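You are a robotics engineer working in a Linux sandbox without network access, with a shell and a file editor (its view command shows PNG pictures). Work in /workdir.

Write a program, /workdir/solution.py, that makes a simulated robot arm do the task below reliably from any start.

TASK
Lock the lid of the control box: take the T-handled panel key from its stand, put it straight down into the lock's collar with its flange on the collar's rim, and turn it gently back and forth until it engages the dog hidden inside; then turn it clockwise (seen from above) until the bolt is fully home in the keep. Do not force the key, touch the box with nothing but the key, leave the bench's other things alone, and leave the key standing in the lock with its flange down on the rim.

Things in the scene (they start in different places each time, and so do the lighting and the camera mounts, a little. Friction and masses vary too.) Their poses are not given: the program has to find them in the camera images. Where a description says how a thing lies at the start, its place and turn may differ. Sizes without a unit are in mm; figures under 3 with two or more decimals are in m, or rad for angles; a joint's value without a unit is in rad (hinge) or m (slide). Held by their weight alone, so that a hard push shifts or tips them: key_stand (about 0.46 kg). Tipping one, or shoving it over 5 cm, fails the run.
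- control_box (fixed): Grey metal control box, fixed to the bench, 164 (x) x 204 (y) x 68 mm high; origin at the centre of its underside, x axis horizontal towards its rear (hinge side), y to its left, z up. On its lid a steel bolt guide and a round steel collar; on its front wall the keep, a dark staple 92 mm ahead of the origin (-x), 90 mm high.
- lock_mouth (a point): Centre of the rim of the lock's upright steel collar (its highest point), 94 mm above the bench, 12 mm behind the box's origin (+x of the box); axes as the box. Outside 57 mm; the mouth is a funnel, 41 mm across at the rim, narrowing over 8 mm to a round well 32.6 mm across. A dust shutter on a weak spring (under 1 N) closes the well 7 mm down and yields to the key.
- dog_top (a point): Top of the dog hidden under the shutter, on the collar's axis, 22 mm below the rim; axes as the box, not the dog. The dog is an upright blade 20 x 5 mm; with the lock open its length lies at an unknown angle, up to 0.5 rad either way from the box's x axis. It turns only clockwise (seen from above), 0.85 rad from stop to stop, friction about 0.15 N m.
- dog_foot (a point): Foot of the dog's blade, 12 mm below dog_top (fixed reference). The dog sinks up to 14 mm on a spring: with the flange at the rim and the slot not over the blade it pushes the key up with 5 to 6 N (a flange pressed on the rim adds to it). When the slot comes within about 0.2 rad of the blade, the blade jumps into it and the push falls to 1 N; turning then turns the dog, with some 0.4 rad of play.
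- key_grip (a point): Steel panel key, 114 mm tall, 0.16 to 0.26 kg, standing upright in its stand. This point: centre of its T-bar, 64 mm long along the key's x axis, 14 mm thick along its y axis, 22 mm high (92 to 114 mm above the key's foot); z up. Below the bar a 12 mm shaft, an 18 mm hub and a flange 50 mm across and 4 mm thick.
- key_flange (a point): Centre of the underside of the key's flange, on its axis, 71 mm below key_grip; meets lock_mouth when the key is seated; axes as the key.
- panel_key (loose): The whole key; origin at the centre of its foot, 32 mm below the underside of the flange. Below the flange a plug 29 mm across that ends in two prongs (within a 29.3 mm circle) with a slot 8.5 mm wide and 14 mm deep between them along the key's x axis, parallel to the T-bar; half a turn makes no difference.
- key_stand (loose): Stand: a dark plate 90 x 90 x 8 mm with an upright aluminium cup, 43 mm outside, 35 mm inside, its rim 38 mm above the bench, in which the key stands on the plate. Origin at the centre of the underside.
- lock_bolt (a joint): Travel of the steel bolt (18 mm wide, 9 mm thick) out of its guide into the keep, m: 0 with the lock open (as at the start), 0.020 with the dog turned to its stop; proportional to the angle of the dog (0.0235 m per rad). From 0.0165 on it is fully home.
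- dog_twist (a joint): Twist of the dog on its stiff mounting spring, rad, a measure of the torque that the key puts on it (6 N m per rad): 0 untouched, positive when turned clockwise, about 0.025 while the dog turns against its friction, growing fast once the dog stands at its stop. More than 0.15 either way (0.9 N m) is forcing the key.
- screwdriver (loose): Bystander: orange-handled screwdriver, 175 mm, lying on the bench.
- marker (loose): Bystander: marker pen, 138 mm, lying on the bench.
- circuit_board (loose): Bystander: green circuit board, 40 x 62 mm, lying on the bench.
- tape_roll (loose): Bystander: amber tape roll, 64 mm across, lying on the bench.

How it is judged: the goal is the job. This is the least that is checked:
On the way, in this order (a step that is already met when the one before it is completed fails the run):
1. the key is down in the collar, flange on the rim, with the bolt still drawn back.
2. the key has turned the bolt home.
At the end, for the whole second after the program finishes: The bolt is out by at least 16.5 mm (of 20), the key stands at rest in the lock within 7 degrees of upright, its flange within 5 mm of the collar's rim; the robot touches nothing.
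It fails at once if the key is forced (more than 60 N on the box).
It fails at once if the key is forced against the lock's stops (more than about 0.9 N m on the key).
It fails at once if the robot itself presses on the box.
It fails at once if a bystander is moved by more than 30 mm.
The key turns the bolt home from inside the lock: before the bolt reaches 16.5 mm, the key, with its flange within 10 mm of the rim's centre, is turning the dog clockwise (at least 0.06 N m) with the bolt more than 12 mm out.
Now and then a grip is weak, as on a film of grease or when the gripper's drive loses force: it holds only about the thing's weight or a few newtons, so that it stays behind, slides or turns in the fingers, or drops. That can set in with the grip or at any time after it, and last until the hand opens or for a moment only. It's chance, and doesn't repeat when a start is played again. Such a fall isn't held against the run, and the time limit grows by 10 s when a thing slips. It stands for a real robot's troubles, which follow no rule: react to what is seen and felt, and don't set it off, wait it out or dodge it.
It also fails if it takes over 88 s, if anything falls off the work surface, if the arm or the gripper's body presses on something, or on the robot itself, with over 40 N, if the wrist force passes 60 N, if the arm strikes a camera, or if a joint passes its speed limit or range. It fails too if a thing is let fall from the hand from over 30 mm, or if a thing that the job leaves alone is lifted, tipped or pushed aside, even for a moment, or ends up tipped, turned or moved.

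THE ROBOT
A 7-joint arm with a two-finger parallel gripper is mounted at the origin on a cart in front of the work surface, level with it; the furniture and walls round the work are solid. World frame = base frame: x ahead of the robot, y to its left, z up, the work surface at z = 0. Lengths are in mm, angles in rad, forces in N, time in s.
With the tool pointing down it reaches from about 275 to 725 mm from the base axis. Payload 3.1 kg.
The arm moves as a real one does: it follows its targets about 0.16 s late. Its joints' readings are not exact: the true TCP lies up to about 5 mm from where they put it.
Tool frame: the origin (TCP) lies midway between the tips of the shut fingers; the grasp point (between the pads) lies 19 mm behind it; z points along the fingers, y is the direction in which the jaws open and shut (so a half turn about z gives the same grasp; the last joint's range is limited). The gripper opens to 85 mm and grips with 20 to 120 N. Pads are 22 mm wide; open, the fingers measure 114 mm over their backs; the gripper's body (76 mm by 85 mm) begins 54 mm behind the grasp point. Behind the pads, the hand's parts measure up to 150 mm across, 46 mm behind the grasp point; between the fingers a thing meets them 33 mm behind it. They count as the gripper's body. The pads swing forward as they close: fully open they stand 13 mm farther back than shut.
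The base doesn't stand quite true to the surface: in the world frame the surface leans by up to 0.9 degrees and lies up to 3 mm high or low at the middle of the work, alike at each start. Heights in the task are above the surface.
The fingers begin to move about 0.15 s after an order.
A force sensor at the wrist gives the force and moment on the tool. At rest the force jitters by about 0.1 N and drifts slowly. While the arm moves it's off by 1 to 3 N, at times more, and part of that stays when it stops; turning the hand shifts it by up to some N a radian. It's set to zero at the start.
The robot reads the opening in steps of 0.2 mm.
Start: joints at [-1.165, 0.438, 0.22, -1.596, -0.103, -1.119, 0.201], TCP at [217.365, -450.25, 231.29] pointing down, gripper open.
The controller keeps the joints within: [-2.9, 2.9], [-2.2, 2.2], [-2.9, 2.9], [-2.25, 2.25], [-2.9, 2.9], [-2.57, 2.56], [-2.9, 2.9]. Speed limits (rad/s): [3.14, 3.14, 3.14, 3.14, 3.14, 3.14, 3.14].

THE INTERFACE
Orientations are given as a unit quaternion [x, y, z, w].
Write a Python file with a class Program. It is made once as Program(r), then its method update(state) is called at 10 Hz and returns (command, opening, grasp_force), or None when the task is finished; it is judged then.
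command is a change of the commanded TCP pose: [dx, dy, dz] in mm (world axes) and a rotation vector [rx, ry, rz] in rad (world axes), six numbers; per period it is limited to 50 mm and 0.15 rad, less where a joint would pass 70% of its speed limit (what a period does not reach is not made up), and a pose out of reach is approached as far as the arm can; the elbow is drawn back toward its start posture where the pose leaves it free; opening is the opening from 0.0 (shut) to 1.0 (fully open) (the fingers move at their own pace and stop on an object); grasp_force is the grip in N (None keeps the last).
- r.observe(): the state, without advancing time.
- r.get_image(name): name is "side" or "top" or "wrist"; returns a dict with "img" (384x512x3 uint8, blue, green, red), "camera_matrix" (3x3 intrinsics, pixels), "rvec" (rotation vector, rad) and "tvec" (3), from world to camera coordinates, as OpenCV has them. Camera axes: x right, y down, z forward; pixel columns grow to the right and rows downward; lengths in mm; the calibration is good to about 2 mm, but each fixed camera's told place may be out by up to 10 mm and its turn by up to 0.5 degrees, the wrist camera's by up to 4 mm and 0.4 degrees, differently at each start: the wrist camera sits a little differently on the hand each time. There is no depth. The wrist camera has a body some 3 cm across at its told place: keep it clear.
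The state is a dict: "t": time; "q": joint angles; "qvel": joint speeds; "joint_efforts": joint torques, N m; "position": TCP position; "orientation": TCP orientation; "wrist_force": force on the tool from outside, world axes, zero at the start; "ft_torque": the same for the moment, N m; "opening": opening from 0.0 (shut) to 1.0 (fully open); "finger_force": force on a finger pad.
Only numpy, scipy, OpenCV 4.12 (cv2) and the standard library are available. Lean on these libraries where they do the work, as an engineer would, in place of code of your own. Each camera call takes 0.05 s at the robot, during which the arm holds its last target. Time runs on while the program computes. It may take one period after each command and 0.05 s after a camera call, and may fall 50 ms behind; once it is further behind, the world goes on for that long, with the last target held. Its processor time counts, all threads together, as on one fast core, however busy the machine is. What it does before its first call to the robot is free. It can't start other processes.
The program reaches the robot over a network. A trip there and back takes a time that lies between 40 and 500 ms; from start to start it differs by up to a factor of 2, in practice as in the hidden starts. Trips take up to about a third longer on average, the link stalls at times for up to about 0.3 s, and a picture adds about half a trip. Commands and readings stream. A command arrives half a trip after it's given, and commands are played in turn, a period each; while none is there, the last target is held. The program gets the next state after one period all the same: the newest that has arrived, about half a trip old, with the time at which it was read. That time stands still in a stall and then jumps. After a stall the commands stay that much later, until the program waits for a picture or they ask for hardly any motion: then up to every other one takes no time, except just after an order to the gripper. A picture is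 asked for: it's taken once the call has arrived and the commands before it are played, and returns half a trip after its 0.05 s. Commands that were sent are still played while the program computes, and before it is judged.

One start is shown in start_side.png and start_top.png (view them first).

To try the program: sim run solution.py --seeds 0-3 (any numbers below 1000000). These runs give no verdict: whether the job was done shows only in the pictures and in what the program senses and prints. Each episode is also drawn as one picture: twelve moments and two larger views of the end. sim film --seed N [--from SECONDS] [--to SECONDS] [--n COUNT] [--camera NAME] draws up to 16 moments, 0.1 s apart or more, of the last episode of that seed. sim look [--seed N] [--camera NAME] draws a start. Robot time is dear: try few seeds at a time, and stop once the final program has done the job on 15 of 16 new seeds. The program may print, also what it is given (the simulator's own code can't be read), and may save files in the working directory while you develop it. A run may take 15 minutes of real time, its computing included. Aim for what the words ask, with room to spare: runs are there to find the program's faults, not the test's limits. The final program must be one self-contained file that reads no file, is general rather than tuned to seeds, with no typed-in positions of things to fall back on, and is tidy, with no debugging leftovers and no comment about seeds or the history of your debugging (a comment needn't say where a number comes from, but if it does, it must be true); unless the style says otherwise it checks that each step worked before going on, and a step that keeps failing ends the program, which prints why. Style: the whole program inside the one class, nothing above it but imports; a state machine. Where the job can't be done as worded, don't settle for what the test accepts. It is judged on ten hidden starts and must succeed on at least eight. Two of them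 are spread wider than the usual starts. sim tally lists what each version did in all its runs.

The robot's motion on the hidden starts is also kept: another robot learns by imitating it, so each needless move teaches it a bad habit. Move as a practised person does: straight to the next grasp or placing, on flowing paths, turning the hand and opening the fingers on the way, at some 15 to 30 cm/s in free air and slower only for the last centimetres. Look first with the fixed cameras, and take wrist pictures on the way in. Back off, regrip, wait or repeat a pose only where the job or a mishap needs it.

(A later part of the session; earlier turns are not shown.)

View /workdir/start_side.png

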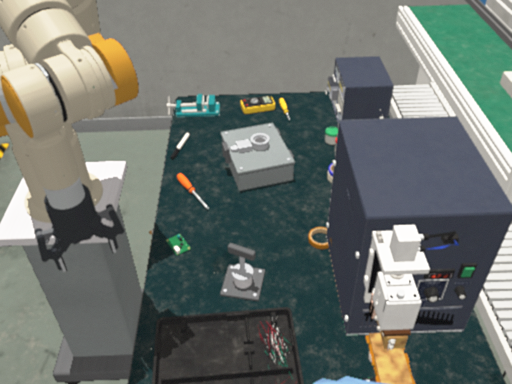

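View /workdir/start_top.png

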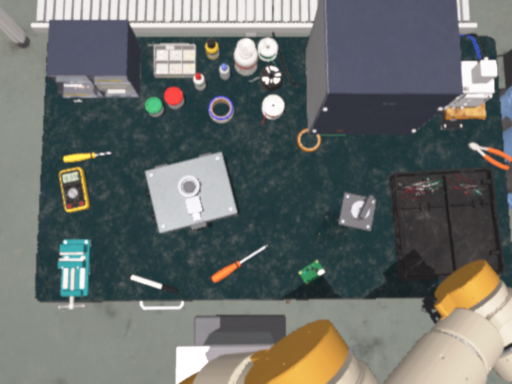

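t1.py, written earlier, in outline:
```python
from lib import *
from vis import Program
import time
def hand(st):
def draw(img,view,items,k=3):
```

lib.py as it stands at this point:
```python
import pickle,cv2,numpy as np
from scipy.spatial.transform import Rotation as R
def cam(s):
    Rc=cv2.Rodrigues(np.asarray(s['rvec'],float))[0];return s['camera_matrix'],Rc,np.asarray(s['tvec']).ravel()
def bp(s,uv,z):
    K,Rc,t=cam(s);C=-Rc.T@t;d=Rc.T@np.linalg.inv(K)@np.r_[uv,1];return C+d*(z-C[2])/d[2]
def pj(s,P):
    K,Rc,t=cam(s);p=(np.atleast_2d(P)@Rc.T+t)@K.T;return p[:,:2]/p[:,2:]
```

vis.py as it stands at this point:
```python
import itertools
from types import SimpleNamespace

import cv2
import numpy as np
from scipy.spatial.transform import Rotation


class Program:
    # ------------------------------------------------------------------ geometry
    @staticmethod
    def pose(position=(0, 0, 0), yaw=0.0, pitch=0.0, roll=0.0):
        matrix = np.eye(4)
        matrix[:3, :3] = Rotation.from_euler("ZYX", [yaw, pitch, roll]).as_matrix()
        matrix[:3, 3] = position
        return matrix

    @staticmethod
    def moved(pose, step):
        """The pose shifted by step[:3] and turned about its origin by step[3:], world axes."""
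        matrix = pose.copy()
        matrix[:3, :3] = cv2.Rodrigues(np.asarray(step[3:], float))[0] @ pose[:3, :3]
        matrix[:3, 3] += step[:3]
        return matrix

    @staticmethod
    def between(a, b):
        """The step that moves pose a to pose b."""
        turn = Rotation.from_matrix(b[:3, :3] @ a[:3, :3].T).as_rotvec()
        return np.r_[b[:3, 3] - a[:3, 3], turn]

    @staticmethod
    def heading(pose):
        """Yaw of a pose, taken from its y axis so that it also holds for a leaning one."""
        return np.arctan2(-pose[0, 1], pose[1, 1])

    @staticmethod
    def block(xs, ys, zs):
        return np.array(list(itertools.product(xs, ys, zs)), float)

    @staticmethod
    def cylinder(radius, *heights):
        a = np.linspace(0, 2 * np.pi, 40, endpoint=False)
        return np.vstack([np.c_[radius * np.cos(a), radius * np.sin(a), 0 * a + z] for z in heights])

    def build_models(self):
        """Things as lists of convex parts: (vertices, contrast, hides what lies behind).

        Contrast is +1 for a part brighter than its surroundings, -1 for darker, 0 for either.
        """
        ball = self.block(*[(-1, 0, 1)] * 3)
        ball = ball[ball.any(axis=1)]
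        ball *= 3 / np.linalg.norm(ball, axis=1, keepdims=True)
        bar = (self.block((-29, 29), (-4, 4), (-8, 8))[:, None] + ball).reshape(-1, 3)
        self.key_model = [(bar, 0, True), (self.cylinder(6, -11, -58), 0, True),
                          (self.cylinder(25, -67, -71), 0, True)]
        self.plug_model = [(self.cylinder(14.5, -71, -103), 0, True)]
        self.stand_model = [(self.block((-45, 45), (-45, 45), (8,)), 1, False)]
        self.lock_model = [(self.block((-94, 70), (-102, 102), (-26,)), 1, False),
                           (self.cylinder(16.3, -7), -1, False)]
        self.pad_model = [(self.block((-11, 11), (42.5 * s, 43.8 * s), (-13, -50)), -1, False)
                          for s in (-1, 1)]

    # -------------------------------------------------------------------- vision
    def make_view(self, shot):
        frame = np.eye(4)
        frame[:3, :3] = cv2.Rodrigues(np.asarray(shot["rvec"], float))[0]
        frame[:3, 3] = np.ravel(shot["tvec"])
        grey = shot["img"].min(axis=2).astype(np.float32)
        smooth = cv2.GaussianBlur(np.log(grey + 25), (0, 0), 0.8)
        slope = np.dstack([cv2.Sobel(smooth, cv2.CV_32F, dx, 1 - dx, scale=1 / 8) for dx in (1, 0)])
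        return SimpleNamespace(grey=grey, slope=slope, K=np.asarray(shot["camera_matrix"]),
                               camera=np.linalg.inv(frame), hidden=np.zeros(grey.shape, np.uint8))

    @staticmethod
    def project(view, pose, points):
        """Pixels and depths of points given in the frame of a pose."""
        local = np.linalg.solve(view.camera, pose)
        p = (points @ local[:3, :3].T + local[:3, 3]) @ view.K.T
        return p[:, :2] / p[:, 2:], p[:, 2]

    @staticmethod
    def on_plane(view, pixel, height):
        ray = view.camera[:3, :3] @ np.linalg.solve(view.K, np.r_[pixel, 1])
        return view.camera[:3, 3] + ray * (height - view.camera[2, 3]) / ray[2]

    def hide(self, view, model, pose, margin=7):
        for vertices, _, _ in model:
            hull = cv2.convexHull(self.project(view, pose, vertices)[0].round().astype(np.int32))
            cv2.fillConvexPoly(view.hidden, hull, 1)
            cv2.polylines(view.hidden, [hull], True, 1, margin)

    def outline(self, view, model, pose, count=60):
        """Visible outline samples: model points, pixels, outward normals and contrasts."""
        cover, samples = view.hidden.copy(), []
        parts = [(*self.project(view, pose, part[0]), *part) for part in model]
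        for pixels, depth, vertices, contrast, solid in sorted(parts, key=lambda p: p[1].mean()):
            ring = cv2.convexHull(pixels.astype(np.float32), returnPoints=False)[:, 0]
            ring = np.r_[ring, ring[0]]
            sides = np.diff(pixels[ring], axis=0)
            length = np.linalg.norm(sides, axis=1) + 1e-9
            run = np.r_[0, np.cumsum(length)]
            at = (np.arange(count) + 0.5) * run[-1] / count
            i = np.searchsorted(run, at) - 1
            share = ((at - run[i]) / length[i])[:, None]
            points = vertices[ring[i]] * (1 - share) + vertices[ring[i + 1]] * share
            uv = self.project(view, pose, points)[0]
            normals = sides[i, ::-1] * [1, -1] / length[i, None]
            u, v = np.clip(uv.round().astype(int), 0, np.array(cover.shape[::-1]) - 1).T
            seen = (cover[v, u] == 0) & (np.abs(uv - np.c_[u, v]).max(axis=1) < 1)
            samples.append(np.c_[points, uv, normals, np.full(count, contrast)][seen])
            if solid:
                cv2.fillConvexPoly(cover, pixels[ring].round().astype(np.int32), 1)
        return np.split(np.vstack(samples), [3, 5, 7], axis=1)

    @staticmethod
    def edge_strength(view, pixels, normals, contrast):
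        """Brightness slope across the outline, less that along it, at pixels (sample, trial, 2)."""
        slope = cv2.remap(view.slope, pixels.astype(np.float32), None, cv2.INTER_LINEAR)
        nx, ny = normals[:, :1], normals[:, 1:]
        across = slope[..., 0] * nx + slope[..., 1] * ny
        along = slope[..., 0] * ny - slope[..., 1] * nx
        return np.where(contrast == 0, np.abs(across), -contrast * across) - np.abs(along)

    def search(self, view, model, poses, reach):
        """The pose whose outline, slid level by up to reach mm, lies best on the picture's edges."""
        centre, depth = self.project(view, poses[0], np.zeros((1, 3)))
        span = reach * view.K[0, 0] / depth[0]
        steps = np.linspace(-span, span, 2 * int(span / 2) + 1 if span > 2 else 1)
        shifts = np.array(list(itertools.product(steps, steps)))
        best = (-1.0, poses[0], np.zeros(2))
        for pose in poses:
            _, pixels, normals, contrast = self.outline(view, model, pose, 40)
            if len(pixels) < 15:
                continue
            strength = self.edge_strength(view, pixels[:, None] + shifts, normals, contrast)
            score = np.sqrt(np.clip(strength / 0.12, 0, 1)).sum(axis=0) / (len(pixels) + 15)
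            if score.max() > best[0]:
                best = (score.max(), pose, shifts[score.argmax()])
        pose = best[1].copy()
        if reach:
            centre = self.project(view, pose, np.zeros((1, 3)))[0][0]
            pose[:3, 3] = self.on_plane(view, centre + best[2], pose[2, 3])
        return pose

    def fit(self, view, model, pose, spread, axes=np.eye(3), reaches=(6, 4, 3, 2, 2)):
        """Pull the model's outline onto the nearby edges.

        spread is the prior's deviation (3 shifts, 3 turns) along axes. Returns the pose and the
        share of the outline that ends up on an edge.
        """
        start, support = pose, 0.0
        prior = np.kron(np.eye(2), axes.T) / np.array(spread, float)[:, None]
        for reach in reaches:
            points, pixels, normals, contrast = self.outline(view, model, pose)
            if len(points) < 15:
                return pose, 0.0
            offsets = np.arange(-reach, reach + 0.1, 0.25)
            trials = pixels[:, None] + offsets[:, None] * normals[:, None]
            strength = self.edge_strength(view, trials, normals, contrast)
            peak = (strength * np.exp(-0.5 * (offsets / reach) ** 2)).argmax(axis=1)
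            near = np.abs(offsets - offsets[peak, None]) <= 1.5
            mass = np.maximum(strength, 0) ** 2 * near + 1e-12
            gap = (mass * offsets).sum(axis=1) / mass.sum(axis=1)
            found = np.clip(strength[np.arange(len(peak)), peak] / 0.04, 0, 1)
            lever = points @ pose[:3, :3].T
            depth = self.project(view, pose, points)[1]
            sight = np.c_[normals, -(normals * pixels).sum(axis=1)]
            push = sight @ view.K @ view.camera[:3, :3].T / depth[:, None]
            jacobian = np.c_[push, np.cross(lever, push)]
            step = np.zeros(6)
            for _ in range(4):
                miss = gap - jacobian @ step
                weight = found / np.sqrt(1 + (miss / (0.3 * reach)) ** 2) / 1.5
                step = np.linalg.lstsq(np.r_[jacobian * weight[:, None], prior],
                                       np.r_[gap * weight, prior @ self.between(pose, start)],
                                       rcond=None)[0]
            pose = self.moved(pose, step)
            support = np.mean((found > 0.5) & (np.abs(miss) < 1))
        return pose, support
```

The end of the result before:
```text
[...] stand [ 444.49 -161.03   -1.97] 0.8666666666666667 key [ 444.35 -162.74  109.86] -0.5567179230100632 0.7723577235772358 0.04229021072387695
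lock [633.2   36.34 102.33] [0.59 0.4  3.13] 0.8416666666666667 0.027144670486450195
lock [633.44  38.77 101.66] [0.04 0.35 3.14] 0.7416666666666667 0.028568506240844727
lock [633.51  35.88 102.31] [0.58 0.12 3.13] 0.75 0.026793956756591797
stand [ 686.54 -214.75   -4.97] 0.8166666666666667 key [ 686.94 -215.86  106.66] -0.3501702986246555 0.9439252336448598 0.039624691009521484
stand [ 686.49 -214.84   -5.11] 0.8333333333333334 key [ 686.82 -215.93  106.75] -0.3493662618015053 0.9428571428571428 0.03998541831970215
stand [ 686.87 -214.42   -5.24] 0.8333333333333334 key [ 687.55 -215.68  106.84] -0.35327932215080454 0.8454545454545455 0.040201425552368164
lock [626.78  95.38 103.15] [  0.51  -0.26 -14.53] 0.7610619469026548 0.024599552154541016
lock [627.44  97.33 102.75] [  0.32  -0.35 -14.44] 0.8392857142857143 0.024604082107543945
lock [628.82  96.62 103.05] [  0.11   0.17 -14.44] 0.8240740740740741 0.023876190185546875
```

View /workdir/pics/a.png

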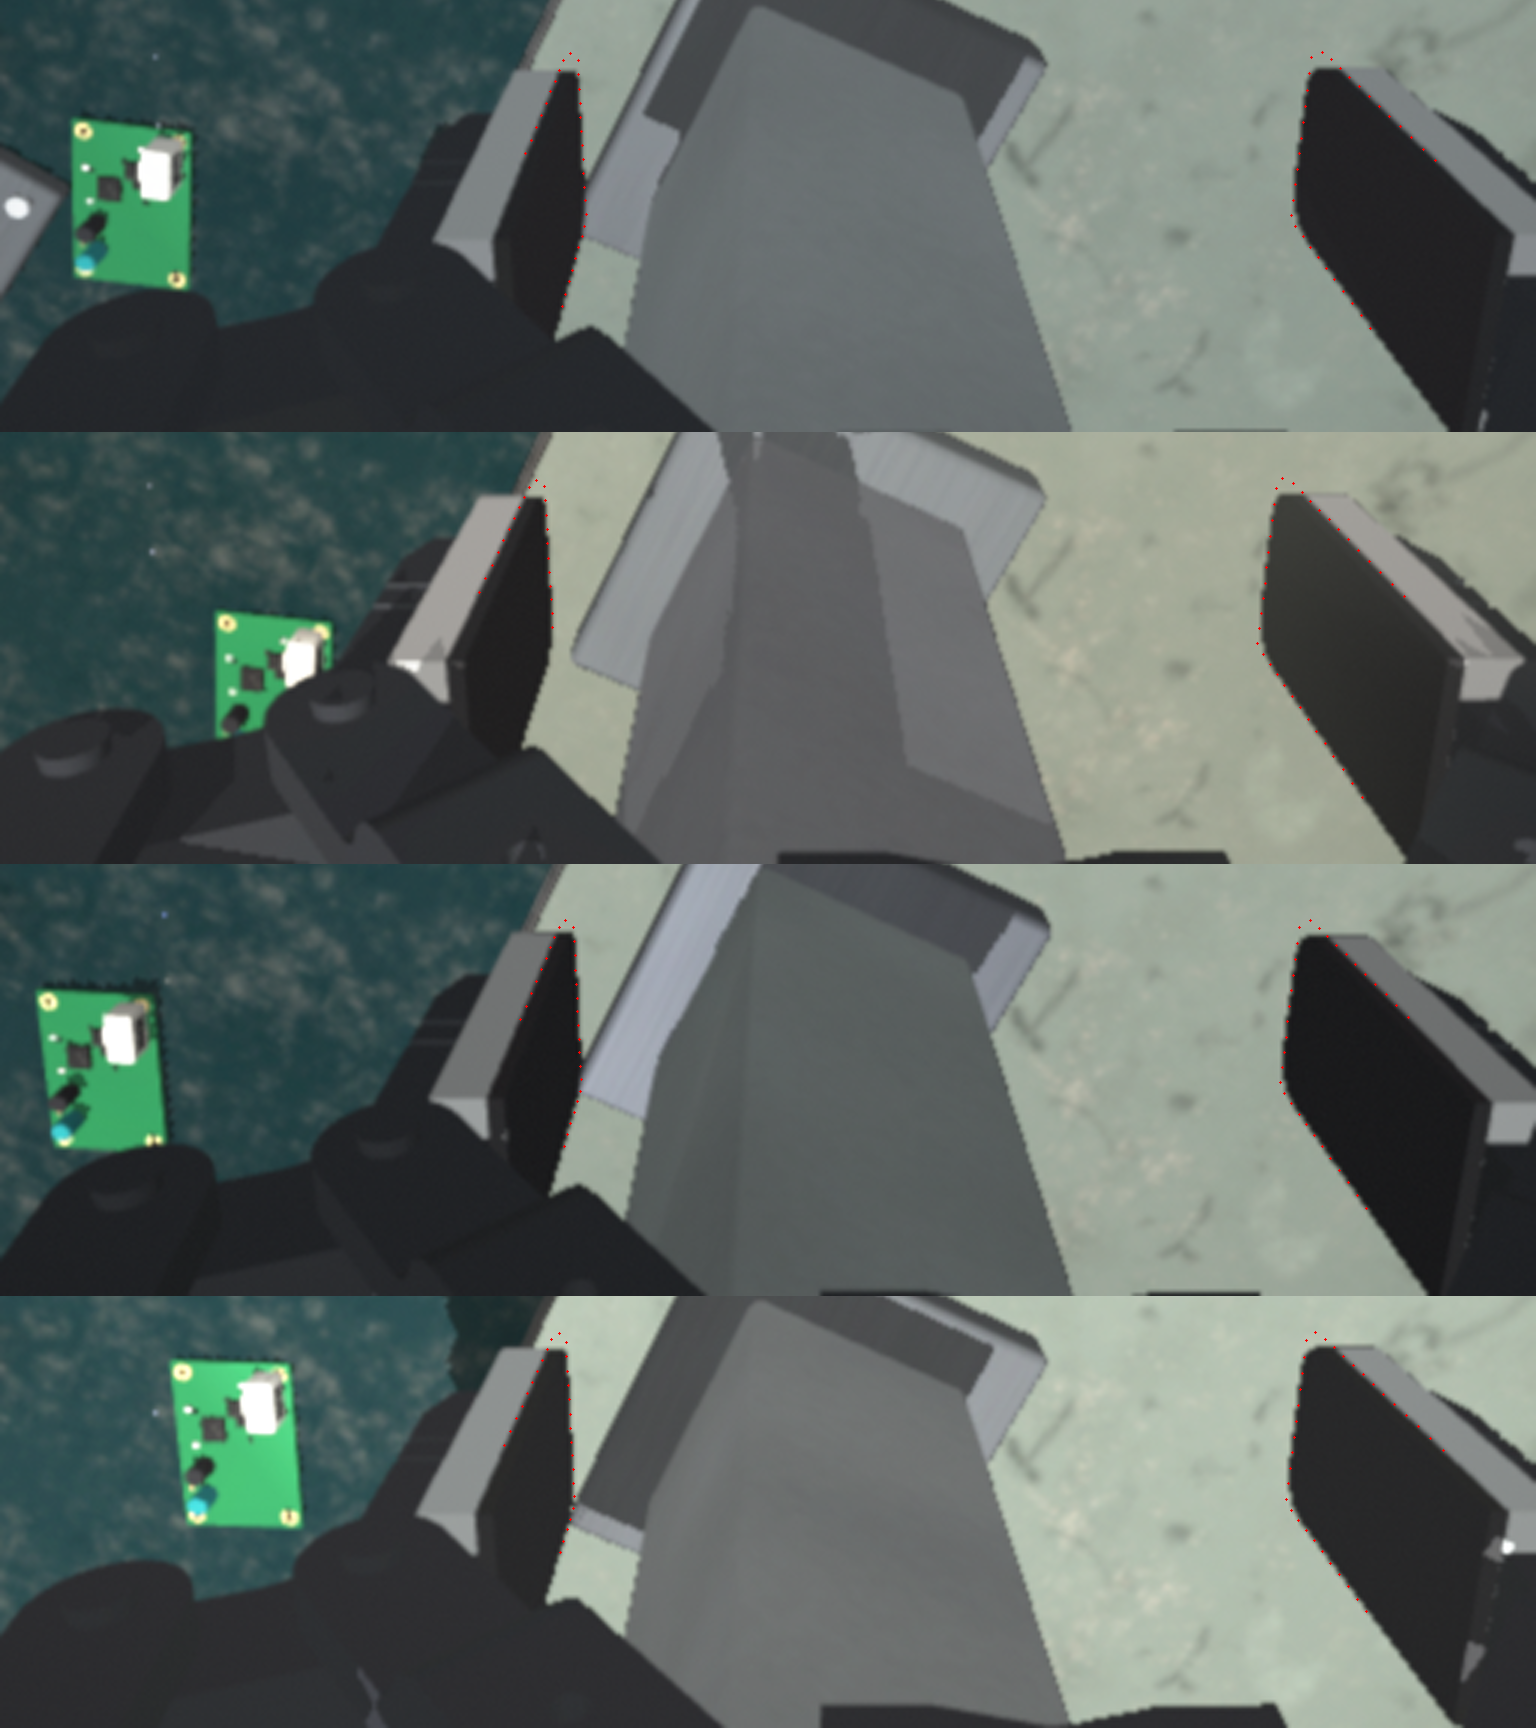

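```bash
cd /workdir; cat > t2.py <<'E'
from t1 import *
rows=[]
for f,k,b,by in(('450',(450,-157.5),(637.5,42.5),0),('677',(677.5,-207.5),(620,102.5),-.35)):
    log,sh=pickle.load(open(f'data/fly_{f}.pkl','rb'))
    m,p,sup,v=calib(sh[1][1],sh[1][2]);fix=np.linalg.inv(m)@np.linalg.inv(p)@m
    rays=[];ims=[]
    for j,(n,s,st) in enumerate(sh[5:]):
        v=P.make_view(s);v.camera=v.camera@fix
        lp=P.search(v,P.lock_model,[P.pose([*b,94],by+a) for a in(-.1,-.05,0,.05,.1)],25)
        lp,s1=P.fit(v,P.lock_model,lp,[10,10,5,.01,.01,.2])
        a,s2=P.fit(v,P.lock_model[:1],lp,[10,10,15,.01,.01,.2])
        c,s3=P.fit(v,P.lock_model[1:],lp,[10,10,15,.001,.001,.001])
        rim=[(P.cylinder(28.5,0),0,False)]
        e,s4=P.fit(v,rim,lp,[10,10,15,.001,.001,.001])
        print(lp[:3,3],a[:3,3],c[:3,3],e[:3,3],s2,s3,s4)
        C=v.camera[:3,3];d=c[:3,3]+[0,0,-7]-C;rays.append((C,d/np.linalg.norm(d)))
        ims.append(draw(s['img'],v,[(P.lock_model+rim,lp)],2))
    A=sum(np.eye(3)-np.outer(d,d) for C,d in rays);B=sum((np.eye(3)-np.outer(d,d))@C for C,d in rays);print('tri',np.linalg.solve(A,B)+[0,0,7])
    rows.append(np.hstack(ims[:2]))
cv2.imwrite('pics/a.png',np.vstack(rows))
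E
python3 t2.py
```

View /workdir/pics/a.png

```text
[633.2   36.34 102.33] [633.24  36.46 102.66] [631.19  37.24  94.73] [628.64  38.45  87.76] 0.95 0.9833333333333333 0.8333333333333334
[633.44  38.77 101.66] [633.61  38.57 101.96] [630.46  37.15  90.43] [629.06  36.6   87.79] 0.95 1.0 0.8
[633.51  35.88 102.31] [633.58  36.07 102.7 ] [632.03  37.96  90.58] [631.38  39.14  87.97] 1.0 1.0 0.9
tri [631.86  37.21  95.  ]
[626.78  95.38 103.15] [627.07  95.42 103.4 ] [626.73  96.06  97.06] [626.82  98.48  85.23] 0.7547169811320755 0.8166666666666667 0.4666666666666667
[627.44  97.33 102.75] [627.73  97.37 102.99] [627.26  96.92  98.26] [625.57  98.16  97.81] 0.6538461538461539 1.0 0.4166666666666667
[628.82  96.62 103.05] [629.47  97.22 105.36] [628.71  96.53  99.59] [626.84  95.96  99.03] 0.7708333333333334 1.0 0.4666666666666667
tri [627.53  96.59  92.72]
```

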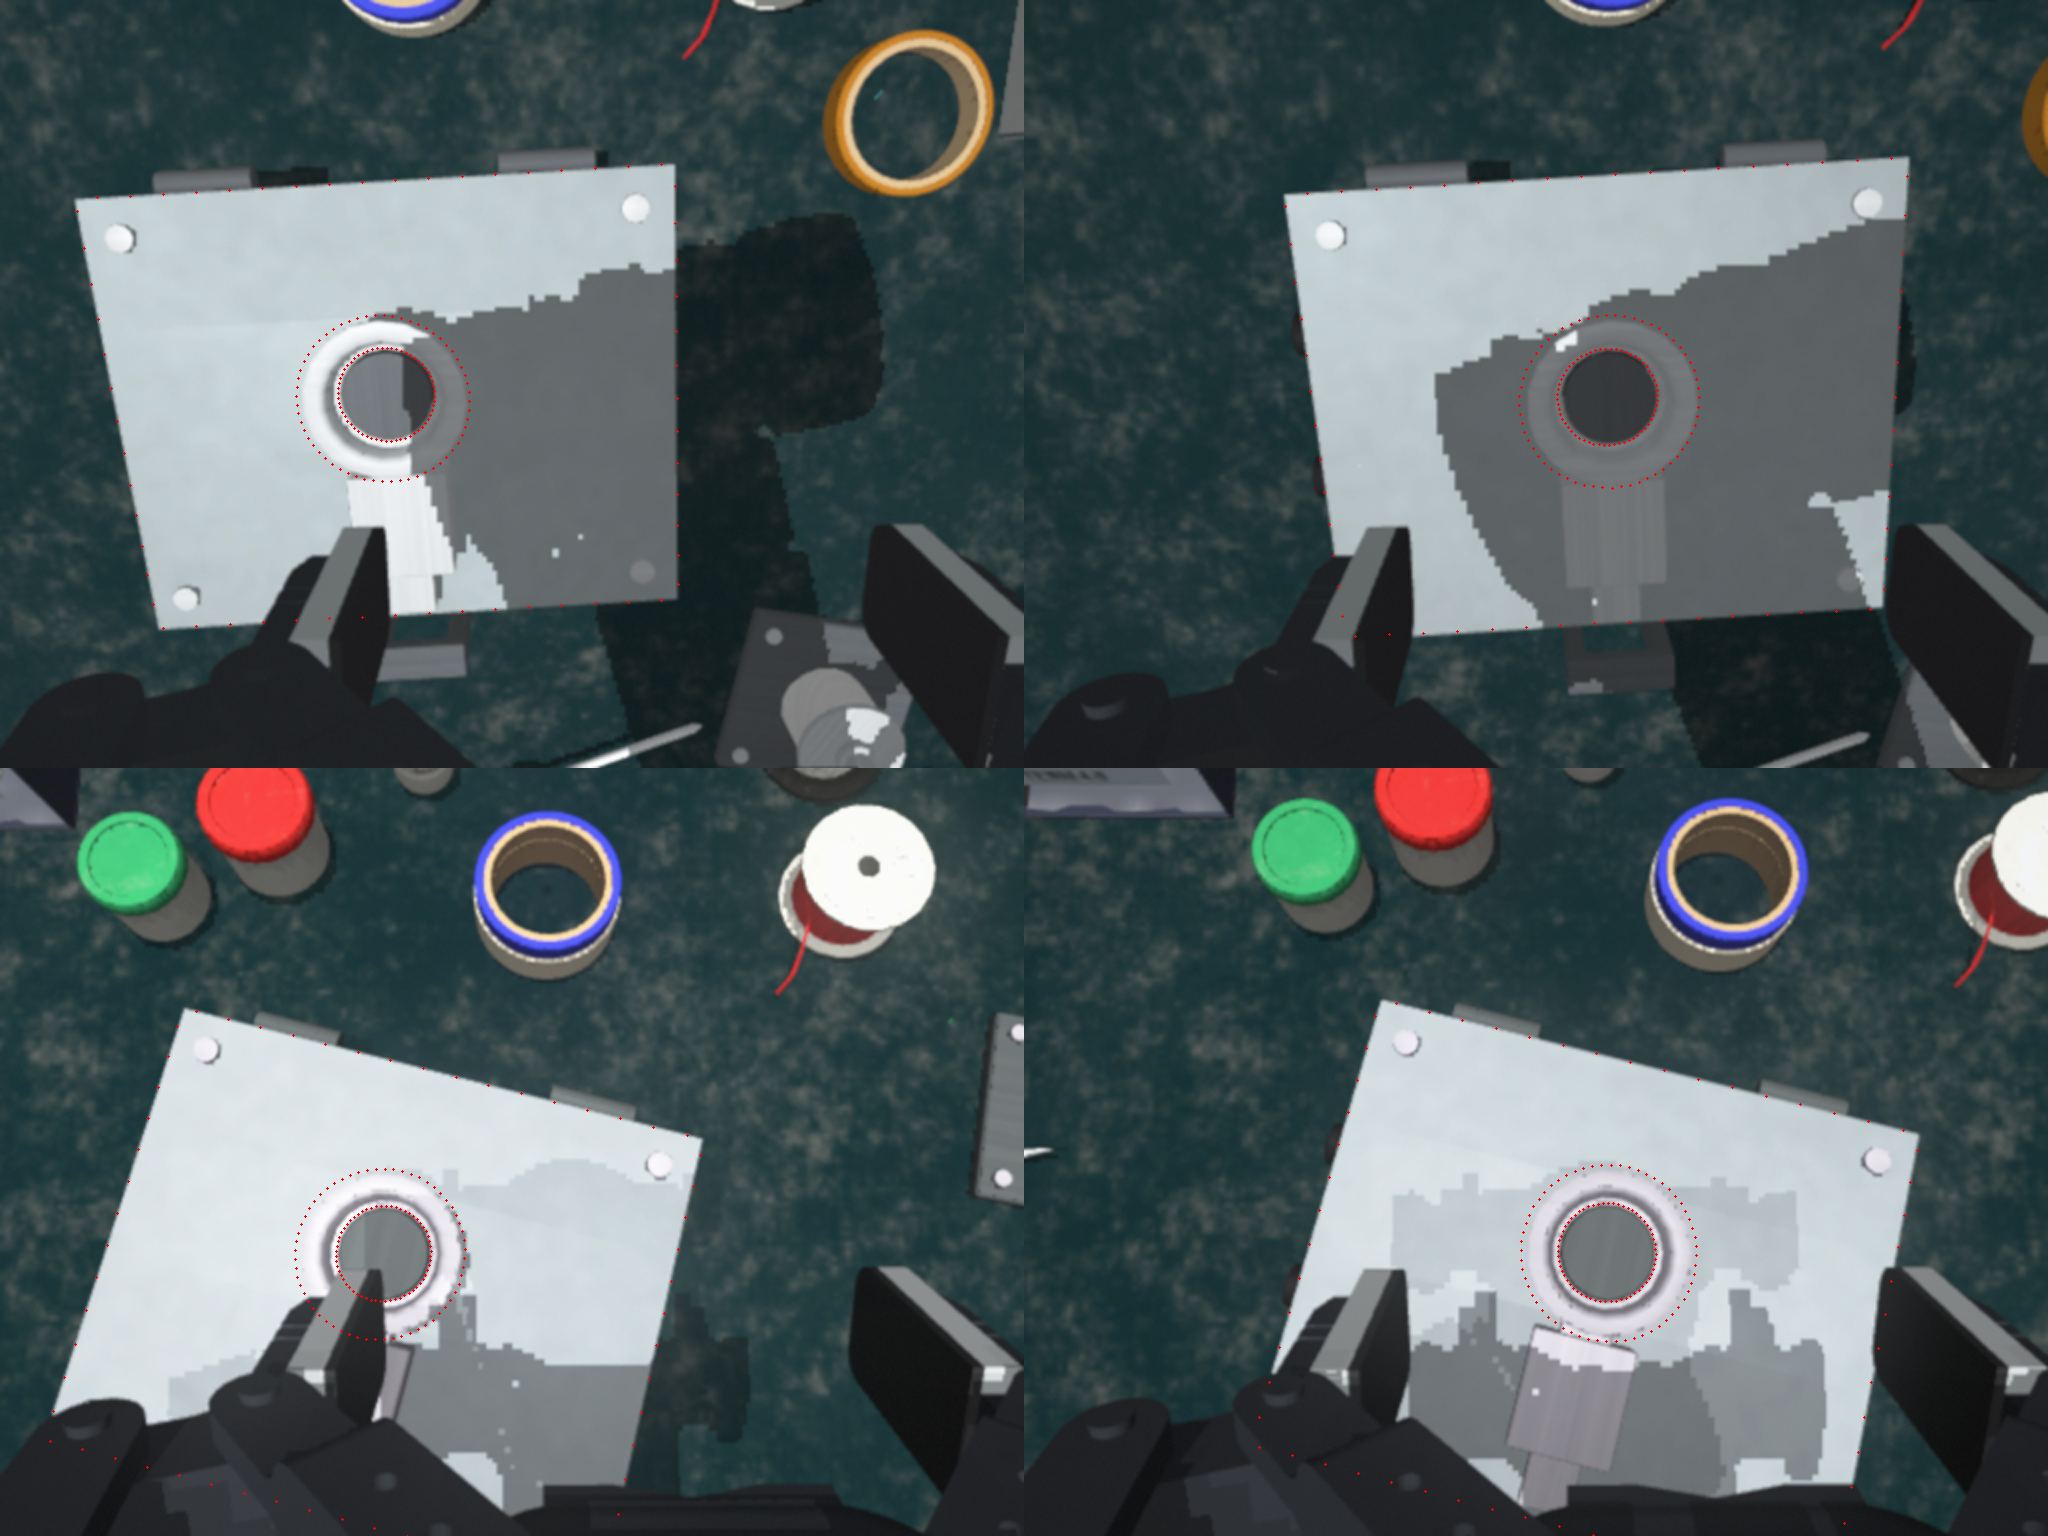

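```bash
cd /workdir; python3 - <<'E'
s=open('vis.py').read()
s=s.replace('''        smooth = cv2.GaussianBlur(np.log(grey + 25), (0, 0), 0.8)
        slope = np.dstack([cv2.Sobel(smooth, cv2.CV_32F, dx, 1 - dx, scale=1 / 8) for dx in (1, 0)])
        return SimpleNamespace(grey=grey, slope=slope, K=np.asarray(shot["camera_matrix"]),
                               camera=np.linalg.inv(frame), hidden=np.zeros(grey.shape, np.uint8))
''','''        smooth = cv2.GaussianBlur(grey, (0, 0), 0.8)
        slope = np.dstack([cv2.Sobel(smooth, cv2.CV_32F, dx, 1 - dx, scale=1 / 8) for dx in (1, 0)])
        return SimpleNamespace(grey=grey, slope=slope, relative=slope / (smooth[..., None] + 25),
                               K=np.asarray(shot["camera_matrix"]), camera=np.linalg.inv(frame),
                               hidden=np.zeros(grey.shape, np.uint8))
''')
s=s.replace('def edge_strength(view, pixels','def edge_strength(slopes, pixels').replace('cv2.remap(view.slope,','cv2.remap(slopes,')
s=s.replace('self.edge_strength(view, pixels[:','self.edge_strength(view.relative, pixels[:').replace('strength = self.edge_strength(view, trials','strength = self.edge_strength(view.relative, trials')
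s=s.replace('mass = np.maximum(strength, 0) ** 2 * near + 1e-12','''steepness = self.edge_strength(view.slope, trials, normals, contrast)
            mass = np.maximum(steepness, 0) ** 3 * near + 1e-12''').replace('None]) <= 1.5','None]) <= 2')
open('vis.py','w').write(s)
E
python3 t1.py; python3 t2.py; cat > t3.py <<'E'
from t1 import *
from scipy.optimize import least_squares
for f,k,b,by in(('450',(450,-157.5),(637.5,42.5),0),('677',(677.5,-207.5),(620,102.5),-.35)):
    log,sh=pickle.load(open(f'data/fly_{f}.pkl','rb'))
    m,p,sup,v=calib(sh[1][1],sh[1][2]);fix=np.linalg.inv(m)@np.linalg.inv(p)@m
    obs=[]
    for j,(n,s,st) in enumerate(sh[5:]):
        v=P.make_view(s);v.camera=v.camera@fix
        lp=P.search(v,P.lock_model,[P.pose([*b,94],by+a) for a in(-.1,-.05,0,.05,.1)],25)
        lp,s1=P.fit(v,P.lock_model[:1],lp,[10,10,15,.01,.01,.2])
        c,s3=P.fit(v,P.lock_model[1:],lp,[10,10,15,.001,.001,.001])
        uv=P.project(v,lp,P.lock_model[0][0])[0]
        cu=P.project(v,c,np.array([[0,0,-7.]]))[0]
        obs.append((v,uv,cu))
    def res(x):
        T=P.moved(P.pose(),np.r_[x[:6]]);r=[]
        for v,uv,cu in obs:
            r+=[P.project(v,T,P.block((-x[6],x[7]),(-x[8],x[8]),(x[9],)))[0]-uv,P.project(v,T,np.array([[0,0,-7.]]))[0]-cu]
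        return np.concatenate(r).ravel()
    o=least_squares(res,[*b,94,0,0,by,94,70,102,-26]);print(o.x,np.std(o.fun))
E
python3 t3.py
```

```text
[-0.39  1.27 -1.49  0.04 -0.   -0.1 ] 0.873015873015873 0.03310871124267578
[ 0.2  -2.7  -1.22  0.02 -0.01 -0.06] 0.864406779661017 0.030488014221191406
[-1.36  0.44 -0.42 -0.03  0.    0.05] 0.8852459016393442 0.03172779083251953
[ 1.91  0.11 -2.2   0.02 -0.   -0.06] 0.8548387096774194 0.029575347900390625
[ 2.59  0.01  2.54  0.03  0.   -0.07] 0.875 0.029337406158447266
[ 4.3   0.89  0.96 -0.02 -0.    0.01] 0.863013698630137 0.030505657196044922
[ 1.6   1.15 -3.46  0.03  0.   -0.08] 0.8548387096774194 0.030211925506591797
[ 1.75 -1.15 -1.74  0.01 -0.   -0.06] 0.8548387096774194 0.029100418090820312
stand [ 443.96 -161.31   -2.81] 0.9 key [ 443.71 -162.8   108.66] -0.5565699358290487 0.7155172413793104 0.03756833076477051
stand [ 444.03 -161.19   -2.19] 0.9 key [ 443.76 -162.7   109.22] -0.5605937562339951 0.7350427350427351 0.03903508186340332
stand [ 444.32 -161.02   -2.35] 0.8666666666666667 key [ 444.19 -162.74  109.62] -0.5554616080693047 0.7804878048780488 0.042559146881103516
lock [633.08  36.4  102.09] [0.63 0.4  3.14] 0.8583333333333333 0.024450063705444336
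lock [633.34  38.69 101.49] [0.09 0.3  3.14] 0.7583333333333333 0.02400994300842285
lock [633.52  35.94 102.08] [0.58 0.13 3.12] 0.7666666666666667 0.024038314819335938
stand [ 686.69 -214.78   -6.15] 0.8166666666666667 key [ 687.11 -215.87  105.59] -0.348408167682142 0.9345794392523364 0.0368189811706543
stand [ 686.65 -214.91   -6.19] 0.8333333333333334 key [ 686.91 -215.91  105.75] -0.3474433886977266 0.9428571428571428 0.03739118576049805
stand [ 686.9  -214.49   -6.16] 0.8333333333333334 key [ 687.52 -215.72  106.24] -0.3509381876089791 0.8545454545454545 0.04021716117858887
lock [626.65  95.43 102.84] [  0.53  -0.25 -14.47] 0.7699115044247787 0.022078752517700195
lock [627.3   97.29 102.51] [  0.36  -0.37 -14.42] 0.8392857142857143 0.021462678909301758
lock [628.82  96.7  102.93] [  0.17   0.15 -14.41] 0.8333333333333334 0.021831989288330078
[633.08  36.4  102.09] [633.13  36.5  102.37] [631.3   37.17  95.47] [628.49  38.55  87.52] 0.95 0.9833333333333333 0.85
[633.34  38.69 101.49] [633.47  38.47 101.82] [630.73  37.25  91.73] [629.    36.6   87.75] 0.95 1.0 0.8
[633.52  35.94 102.08] [633.58  36.18 102.48] [632.17  37.75  91.73] [631.39  39.22  87.9 ] 1.0 1.0 0.9
tri [631.88  37.21  95.35]
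[626.65  95.43 102.84] [626.94  95.48 103.05] [626.6   96.02  97.63] [626.74  98.62  84.62] 0.7358490566037735 0.8166666666666667 0.48333333333333334
[627.3   97.29 102.51] [627.61  97.34 102.64] [627.15  96.96  98.96] [625.37  98.05  97.77] 0.6538461538461539 1.0 0.4666666666666667
[628.82  96.7  102.93] [629.41  97.26 105.05] [628.73  96.62 100.14] [626.74  96.06  98.62] 0.7708333333333334 1.0 0.4666666666666667
tri [627.46  96.63  92.8 ]
[631.7   37.51  94.61   0.01   0.     0.06  94.84  71.77 103.63 -22.69] 0.6786548078235508
[627.58  97.    92.3    0.01  -0.    -0.25  96.7   72.74 105.37 -24.08] 0.8909972074074615
```

```bash
cd /workdir; python3 - <<'E'
v=open('vis.py').read()
head,body=v.split('class Program:\n')
body=body.replace('self.block((-94, 70), (-102, 102), (-26,))','self.block((-96, 72), (-104.5, 104.5), (-23.5,))')
top='''class Program:
    PERIOD = 0.1
    GRIP_FORCE = 40.0
    READY_OPENING = 0.5
    GRASP_DEPTH = 19.0
    FLANGE_DROP = 71.0
    FOOT_DROP = 103.0
    KEEP_OUT_X = 720.0
    START_TURN = 0.4

    def __init__(self, r):
        self.robot = r
        self.build_models()
        self.state = self.want = self.sent = None
        self.trim = np.zeros(6)
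        self.recent = deque(maxlen=8)
        self.opening = 1.0
        self.in_contact = False
        self.enter("survey")

    def enter(self, name):
        self.phase, self.steps = name, getattr(self, name)()

    def update(self, state):
        self.fresh = self.state is None or state["t"] > self.state["t"]
        self.state = state
        self.hand = self.pose(state["position"])
        self.hand[:3, :3] = Rotation.from_quat(state["orientation"]).as_matrix()
        if self.want is None:
            self.want, self.sent = self.hand.copy(), self.hand.copy()
        while True:
            try:
                next(self.steps)
                return self.command()
            except StopIteration as end:
                if end.value is None:
                    return None
                self.enter(end.value)

    def command(self):
        self.recent.append(self.between(self.hand, self.want))
        self.wants = (getattr(self, "wants", []) + [self.want.copy()])[-7:]
        if self.fresh and not self.in_contact and len(self.wants) == 7:
            past = np.array([self.between(self.hand, w) for w in self.wants])
            steady = np.ptp(past, axis=0) < [1, 1, 1, 0.005, 0.005, 0.005]
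            self.trim = self.trim + 0.2 * steady * past[2]
        target = self.moved(self.want, self.trim)
        step = self.between(self.sent, target)
        self.sent = target
        return step, self.opening, self.GRIP_FORCE

    # -------------------------------------------------------------------- states
    def survey(self):
        top = self.make_view(self.robot.get_image("top"))
        self.calibrate()
        self.stand, s1 = self.match(top, 8, 58, self.paint_stand, np.arange(20) * np.pi / 40)
        self.lock, s2 = self.match(top, 68, 130, self.paint_lid, np.arange(36) * np.pi / 18)
        self.stand, _ = self.fit(top, self.stand_model, self.moved(self.stand, [0, 0, -8, 0, 0, 0]), [5, 5, .1, .001, .001, .1], reaches=(2, 2))
        self.lock[:3, 3] = self.on_plane(top, self.project(top, self.lock, np.zeros((1, 3)))[0][0], 68) + [0, 0, 26]
        self.lock, _ = self.fit(top, self.lock_model, self.lock, [8, 8, .1, .001, .001, .2], reaches=(5, 3, 2))
        keys = [self.pose(self.stand[:3, 3] + [0, 0, 111], a) for a in np.arange(-16, 16) * np.pi / 32]
        self.key = self.search(top, self.key_model, keys, 0)
        print("survey", s1, s2, self.stand[:3, 3], self.lock[:3, 3], self.heading(self.lock), self.heading(self.key))
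        return "approach"
        yield

    def approach(self):
        above = self.moved(self.grasp_pose(), [0, 0, 75, 0, 0, 0])
        yield from self.travel([above], 280)
        view = self.wrist_view()
        stands = [self.moved(self.stand, [0, 0, 0, 0, 0, a]) for a in (0, -0.06, 0.06)]
        self.stand = self.search(view, self.stand_model, stands, 28)
        self.stand, s1 = self.fit(view, self.stand_model, self.stand, [10, 10, 4, .01, .01, .2])
        keys = [self.pose(self.stand[:3, 3] + [0, 0, 111], a) for a in np.arange(-24, 24) * np.pi / 48]
        self.key = self.search(view, self.key_model, keys, 4)
        self.key, s2 = self.fit(view, self.key_model, self.key, [5, 5, 2, .005, .005, .2])
        print("key", s1, s2, self.stand[:3, 3], self.key[:3, 3], self.heading(self.key))
        return "grasp"

    def grasp(self):
        goal = self.grasp_pose()
        self.opening = self.READY_OPENING
        yield from self.travel([self.moved(goal, [0, 0, 45, 0, 0, 0]), goal], 150)
        for _ in range(2):
            yield
        self.opening = 0.0
        for _ in range(25):
            yield
            if self.state["finger_force"] > 10 and self.state["opening"] < 0.2:
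                break
        yield
        self.held = np.linalg.solve(self.hand, self.key)
        print("held", self.held[:3, 3], self.state["opening"])
        return "carry"

    def hand_for(self, key):
        return key @ np.linalg.inv(self.held)

    def carry(self):
        self.key = self.want @ self.held
        yaw = self.heading(self.lock) + self.START_TURN
        height = self.lock[2, 3] + self.FOOT_DROP + 25
        lifted = self.key.copy()
        lifted[2, 3] = height
        short = self.pose([*self.lock[:2, 3], height], yaw) @ self.pose([-20, -42, 0])
        yield from self.travel([self.hand_for(lifted), self.hand_for(short)], 250, 55)
        view = self.wrist_view()
        key, s1 = self.fit(view, self.key_model, view.hand @ self.held, [3, 1, 3, .01, .03, .01], view.hand[:3, :3])
        seen = np.linalg.solve(view.hand, key)
        print("in hand", s1, self.between(self.held, seen))
        self.held = seen
        self.hide(view, self.key_model + self.plug_model, key)
        locks = [self.moved(self.lock, [0, 0, 0, 0, 0, a]) for a in (0, -0.03, 0.03)]
        self.lock = self.search(view, self.lock_model, locks, 28)
        self.lock, s2 = self.fit(view, self.lock_model, self.lock, [10, 10, 5, .01, .01, .2])
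        print("lock", s2, self.lock[:3, 3], self.heading(self.lock))
        return "insert"

    def insert(self):
        yaw = self.heading(self.lock) + self.START_TURN
        at = lambda h: self.hand_for(self.pose(self.lock[:3, 3] + [0, 0, self.FOOT_DROP + h], yaw))
        yield from self.travel([at(20), at(5)], 120, 10)
        forces = []
        for _ in range(4):
            yield
            forces.append(np.r_[self.state["wrist_force"], self.state["ft_torque"]])
        self.zero = np.mean(forces, axis=0)
        self.in_contact = True
        for _ in range(100):
            f = self.state["wrist_force"] - self.zero[:3]
            gap = (self.want @ self.held)[2, 3] - self.FLANGE_DROP - self.lock[2, 3]
            if f[2] > 10:
                break
            self.want[2, 3] -= self.fresh * (2.0 if gap > 8 else 0.3)
            self.want[:2, 3] += self.fresh * 0.02 * (f[:2] - np.clip(f[:2], -4, 4))
            yield
        print("seat gap", (self.hand @ self.held)[2, 3] - self.FLANGE_DROP - self.lock[2, 3])
        self.want[2, 3] += 1.5
        for _ in range(6):
            yield
        return "turn"

    def turn(self):
        for _ in range(150):
            f = self.state["wrist_force"] - self.zero[:3]
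            t = self.state["ft_torque"][2] - self.zero[5]
            if t > 0.38:
                break
            key = self.want @ self.held
            lead = self.between(self.want, self.hand)[5]
            rate = 0.04 if self.heading(key) - self.heading(self.lock) > -0.35 else 0.015
            self.want = self.hand_for(self.moved(key, [0, 0, 0, 0, 0, -rate * self.fresh]))
            self.want[:2, 3] += self.fresh * 0.02 * (f[:2] - np.clip(f[:2], -6, 6))
            self.want[2, 3] += self.fresh * 0.02 * max(0, f[2] - 9)
            yield
        self.want = self.hand_for(self.moved(self.want @ self.held, [0, 0, 0, 0, 0, 0.15]))
        for _ in range(6):
            yield
        self.opening = self.READY_OPENING
        for _ in range(6):
            yield
        yield from self.travel([self.moved(self.want, [0, 0, 70, 0, 0, 0])], 150)
        self.wrist_view()

    # -------------------------------------------------------------------- motion
    def grasp_pose(self):
        yaw = (self.heading(self.key) + np.pi / 2) % np.pi - np.pi / 2
        self.key = self.pose(self.key[:3, 3], yaw)
        for lean in np.arange(0, 0.51, 0.02):
            hand = self.key @ self.pose(pitch=-lean, roll=np.pi) @ self.pose([0, 0, self.GRASP_DEPTH])
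            if (hand @ self.mount)[0, 3] + 15 < self.KEEP_OUT_X:
                break
        return hand

    def travel(self, poses, speed, blend=20.0, accel=500.0):
        """Flow through the poses, rounding the corners, and come to rest at the last."""
        start = self.want.copy()
        knots = np.array([np.zeros(6)] + [self.between(start, pose) for pose in poses])
        scale = np.array([1, 1, 1, 180, 180, 180])
        path = [knots[0]]
        for before, corner, after in zip(knots, knots[1:], knots[2:]):
            a, b = (corner + (end - corner) * min(0.6, blend / (np.linalg.norm((end - corner)[:3]) + 1e-6))
                    for end in (before, after))
            path += [(1 - u) ** 2 * a + 2 * u * (1 - u) * corner + u ** 2 * b for u in np.linspace(0, 1, 12)]
        path = np.array(path + [knots[-1]])
        run = np.r_[0, np.cumsum(np.linalg.norm(np.diff(path, axis=0) * scale, axis=1))]
        done = pace = 0.0
        while done < run[-1]:
            left = run[-1] - done
            pace = min(speed, pace + accel * self.PERIOD, np.sqrt(1.2 * accel * left + 900) - 20)
            done = min(run[-1], done + pace * self.PERIOD)
            self.want = self.moved(start, np.array([np.interp(done, run, column) for column in path.T]))
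            yield

    def calibrate(self):
        view = self.make_view(self.robot.get_image("wrist"))
        self.told_mount = view.camera = np.linalg.solve(self.hand, view.camera)
        self.hide(view, [(self.block((-12, 12), (40 * s, 46 * s), (-44, -52)), 0, True) for s in (-1, 1)], np.eye(4))
        shifts = self.block((-4, -2, 0, 2, 4), (-4, -2, 0, 2, 4), (-3, 0, 3))
        pads = self.search(view, self.pad_model, [self.pose(shift) for shift in shifts], 0)
        pads, support = self.fit(view, self.pad_model, pads, [4, 4, 4, 0.003, 0.003, 0.005])
        self.mount = np.linalg.solve(pads, self.told_mount)

    def wrist_view(self):
        view = self.make_view(self.robot.get_image("wrist"))
        view.hand = view.camera @ np.linalg.inv(self.told_mount)
        view.camera = view.hand @ self.mount
        half = 42.5 * self.state["opening"]
        tip = -13 * self.state["opening"] ** 2
        fingers = [(self.block((-11, 11), (s * half, s * (half + 9)), (tip, tip - 38)), 0, True) for s in (-1, 1)]
        fingers += [(self.block((-19, 19), (s * half, s * (half + 35)), (tip - 40, -70)), 0, True) for s in (-1, 1)]
        self.hide(view, fingers, view.hand)
        return view

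    @staticmethod
    def paint_stand(x, y):
        return np.select([np.hypot(abs(x) - 35, abs(y) - 35) < 4.5, np.hypot(x, y) < 24,
                          np.maximum(abs(x), abs(y)) < 45], [230, 165, 120], 45)

    @staticmethod
    def paint_lid(x, y):
        return np.select([np.hypot(x, y) < 18, (abs(x + 12) < 82) & (abs(y) < 102)], [110, 200], 45)

    def match(self, view, height, half, paint, yaws):
        cell, corner, size = 2.5, np.array([200.0, -600.0]), (264, 440)
        plane = np.array([[cell, 0, corner[0]], [0, cell, corner[1]], [0, 0, height], [0, 0, 1]])
        warp = view.K @ np.linalg.inv(view.camera)[:3] @ plane
        plan = cv2.warpPerspective(view.grey, warp, size, flags=cv2.INTER_LINEAR | cv2.WARP_INVERSE_MAP)
        n = int(half / cell)
        x, y = np.meshgrid(*[np.arange(-n, n + 1) * cell] * 2)
        results = []
        for yaw in yaws:
            c, s = np.cos(yaw), np.sin(yaw)
            pattern = cv2.GaussianBlur(paint(c * x + s * y, c * y - s * x).astype(np.float32), (0, 0), 0.8)
            _, score, _, at = cv2.minMaxLoc(cv2.matchTemplate(plan, pattern, cv2.TM_CCOEFF_NORMED))
            results.append((score, yaw, corner + (np.array(at) + n) * cell))
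        score, yaw, place = max(results, key=lambda result: result[0])
        return self.pose([*place, height], yaw), score

'''
open('solution.py','w').write(head.replace('import itertools\n','import itertools\nfrom collections import deque\n')+top+body)
E
cat > wrap.py <<'E'

import pickle as _pk
np.set_printoptions(precision=3,suppress=True,linewidth=200)
class _Rec:
    def __init__(s,r,p): s.r=r;s.p=p
    def observe(s): return s.r.observe()
    def get_image(s,n):
        d=s.r.get_image(n);s.p._shots.append((n,d,s.p.state,s.p.phase))
        if s.p._id is None: s.p._id=int(abs(d['tvec'].ravel()[0])*1000);print('id',s.p._id)
        return d
_Base=Program
class Program(_Base):
    def __init__(s,r):
        s._shots=[];s._log=[];s._fits=[];s._id=None;s._n=0
        super().__init__(_Rec(r,s))
    def enter(s,n):
        if getattr(s,'state',None): print('%.1f'%s.state['t'],n,end=' | ')
        super().enter(n)
    def fit(s,view,model,pose,*a,**k):
        o=super().fit(view,model,pose,*a,**k);s._fits.append((len(s._shots)-1,s.outline(view,model,o[0])[1],o[0],o[1],view.hidden.copy()));return o
    def _save(s): _pk.dump((s._log,s._shots,s._fits),open('/workdir/data/run_%d.pkl'%s._id,'wb'))
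    def update(s,st):
        try: c=super().update(st)
        except Exception: s._save();raise
        s._log.append(dict(st=st,phase=s.phase,want=s.want.copy(),hand=s.hand.copy(),trim=s.trim.copy(),op=s.opening,**{k:np.copy(getattr(s,k)) for k in('held','lock','zero','key','load','twist') if getattr(s,k,None) is not None}))
        s._n+=1
        if c is None: s._save()
        elif s._n%5==0: _pk.dump(s._log[-5:],open('/workdir/data/part_%d.pkl'%s._id,'ab' if s._n>5 else 'wb'))
        return c
E
cat > go.sh <<'E'
cat solution.py wrap.py $2 > dev.py; sim run dev.py --seeds $1
E
cat > show.py <<'E'
import sys
from lib import *
from solution import Program as P
np.set_printoptions(precision=2,suppress=True,linewidth=220,formatter={'float':lambda x:'%6.2f'%x})
log,shots,fits=pickle.load(open('data/run_%s.pkl'%sys.argv[1],'rb'))
t0,t1,k=[float(a) for a in sys.argv[2:5]] if len(sys.argv)>2 else (0,0,1)
for l in log[::int(k)]:
    st=l['st']
    if not t0<=st['t']<=t1: continue
    e=P.between(l['want'],l['hand']);z=l.get('zero',np.zeros(6))
    if 'held' in l:
        K=l['hand']@l['held'];rel=np.r_[K[:3,3]-l['lock'][:3,3]-[0,0,71],P.heading(K)-P.heading(l['lock'])]
    else: rel=np.r_[st['position'],0]
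    print('%5.2f %-8s'%(st['t'],l['phase'][:8]),rel,'e',e[:3],'%.3f'%e[5],'F',st['wrist_force']-z[:3],'T',st['ft_torque']-z[3:],'o %.3f %.0f'%(st['opening'],st['finger_force']),'%.2f'%l['twist'] if 'twist' in l else '')
ims=[]
for i,(n,s,st,ph) in enumerate(shots):
    im=cv2.resize(s['img'],None,fx=1.5,fy=1.5,interpolation=cv2.INTER_CUBIC)
    for j,px,p,sup,hid in fits:
        if j==i:
            for u in px: cv2.circle(im,tuple(((u+.5)*1.5-.5).round().astype(int)),1,(0,0,255),-1)
            cv2.drawContours(im,[(c*1.5).astype(int) for c in cv2.findContours(hid,1,1)[0]],-1,(0,255,255),1)
    cv2.putText(im,'%s %.1f'%(ph,st['t']),(5,20),0,.7,(0,255,0),2);ims.append(im)
del ims[1]
while len(ims)%2: ims.append(0*ims[0])
cv2.imwrite('pics/a.png',np.vstack([np.hstack(ims[i:i+2]) for i in range(0,len(ims),2)]))
E
sh go.sh 0; python3 show.py 33444 2.5 40 1
```

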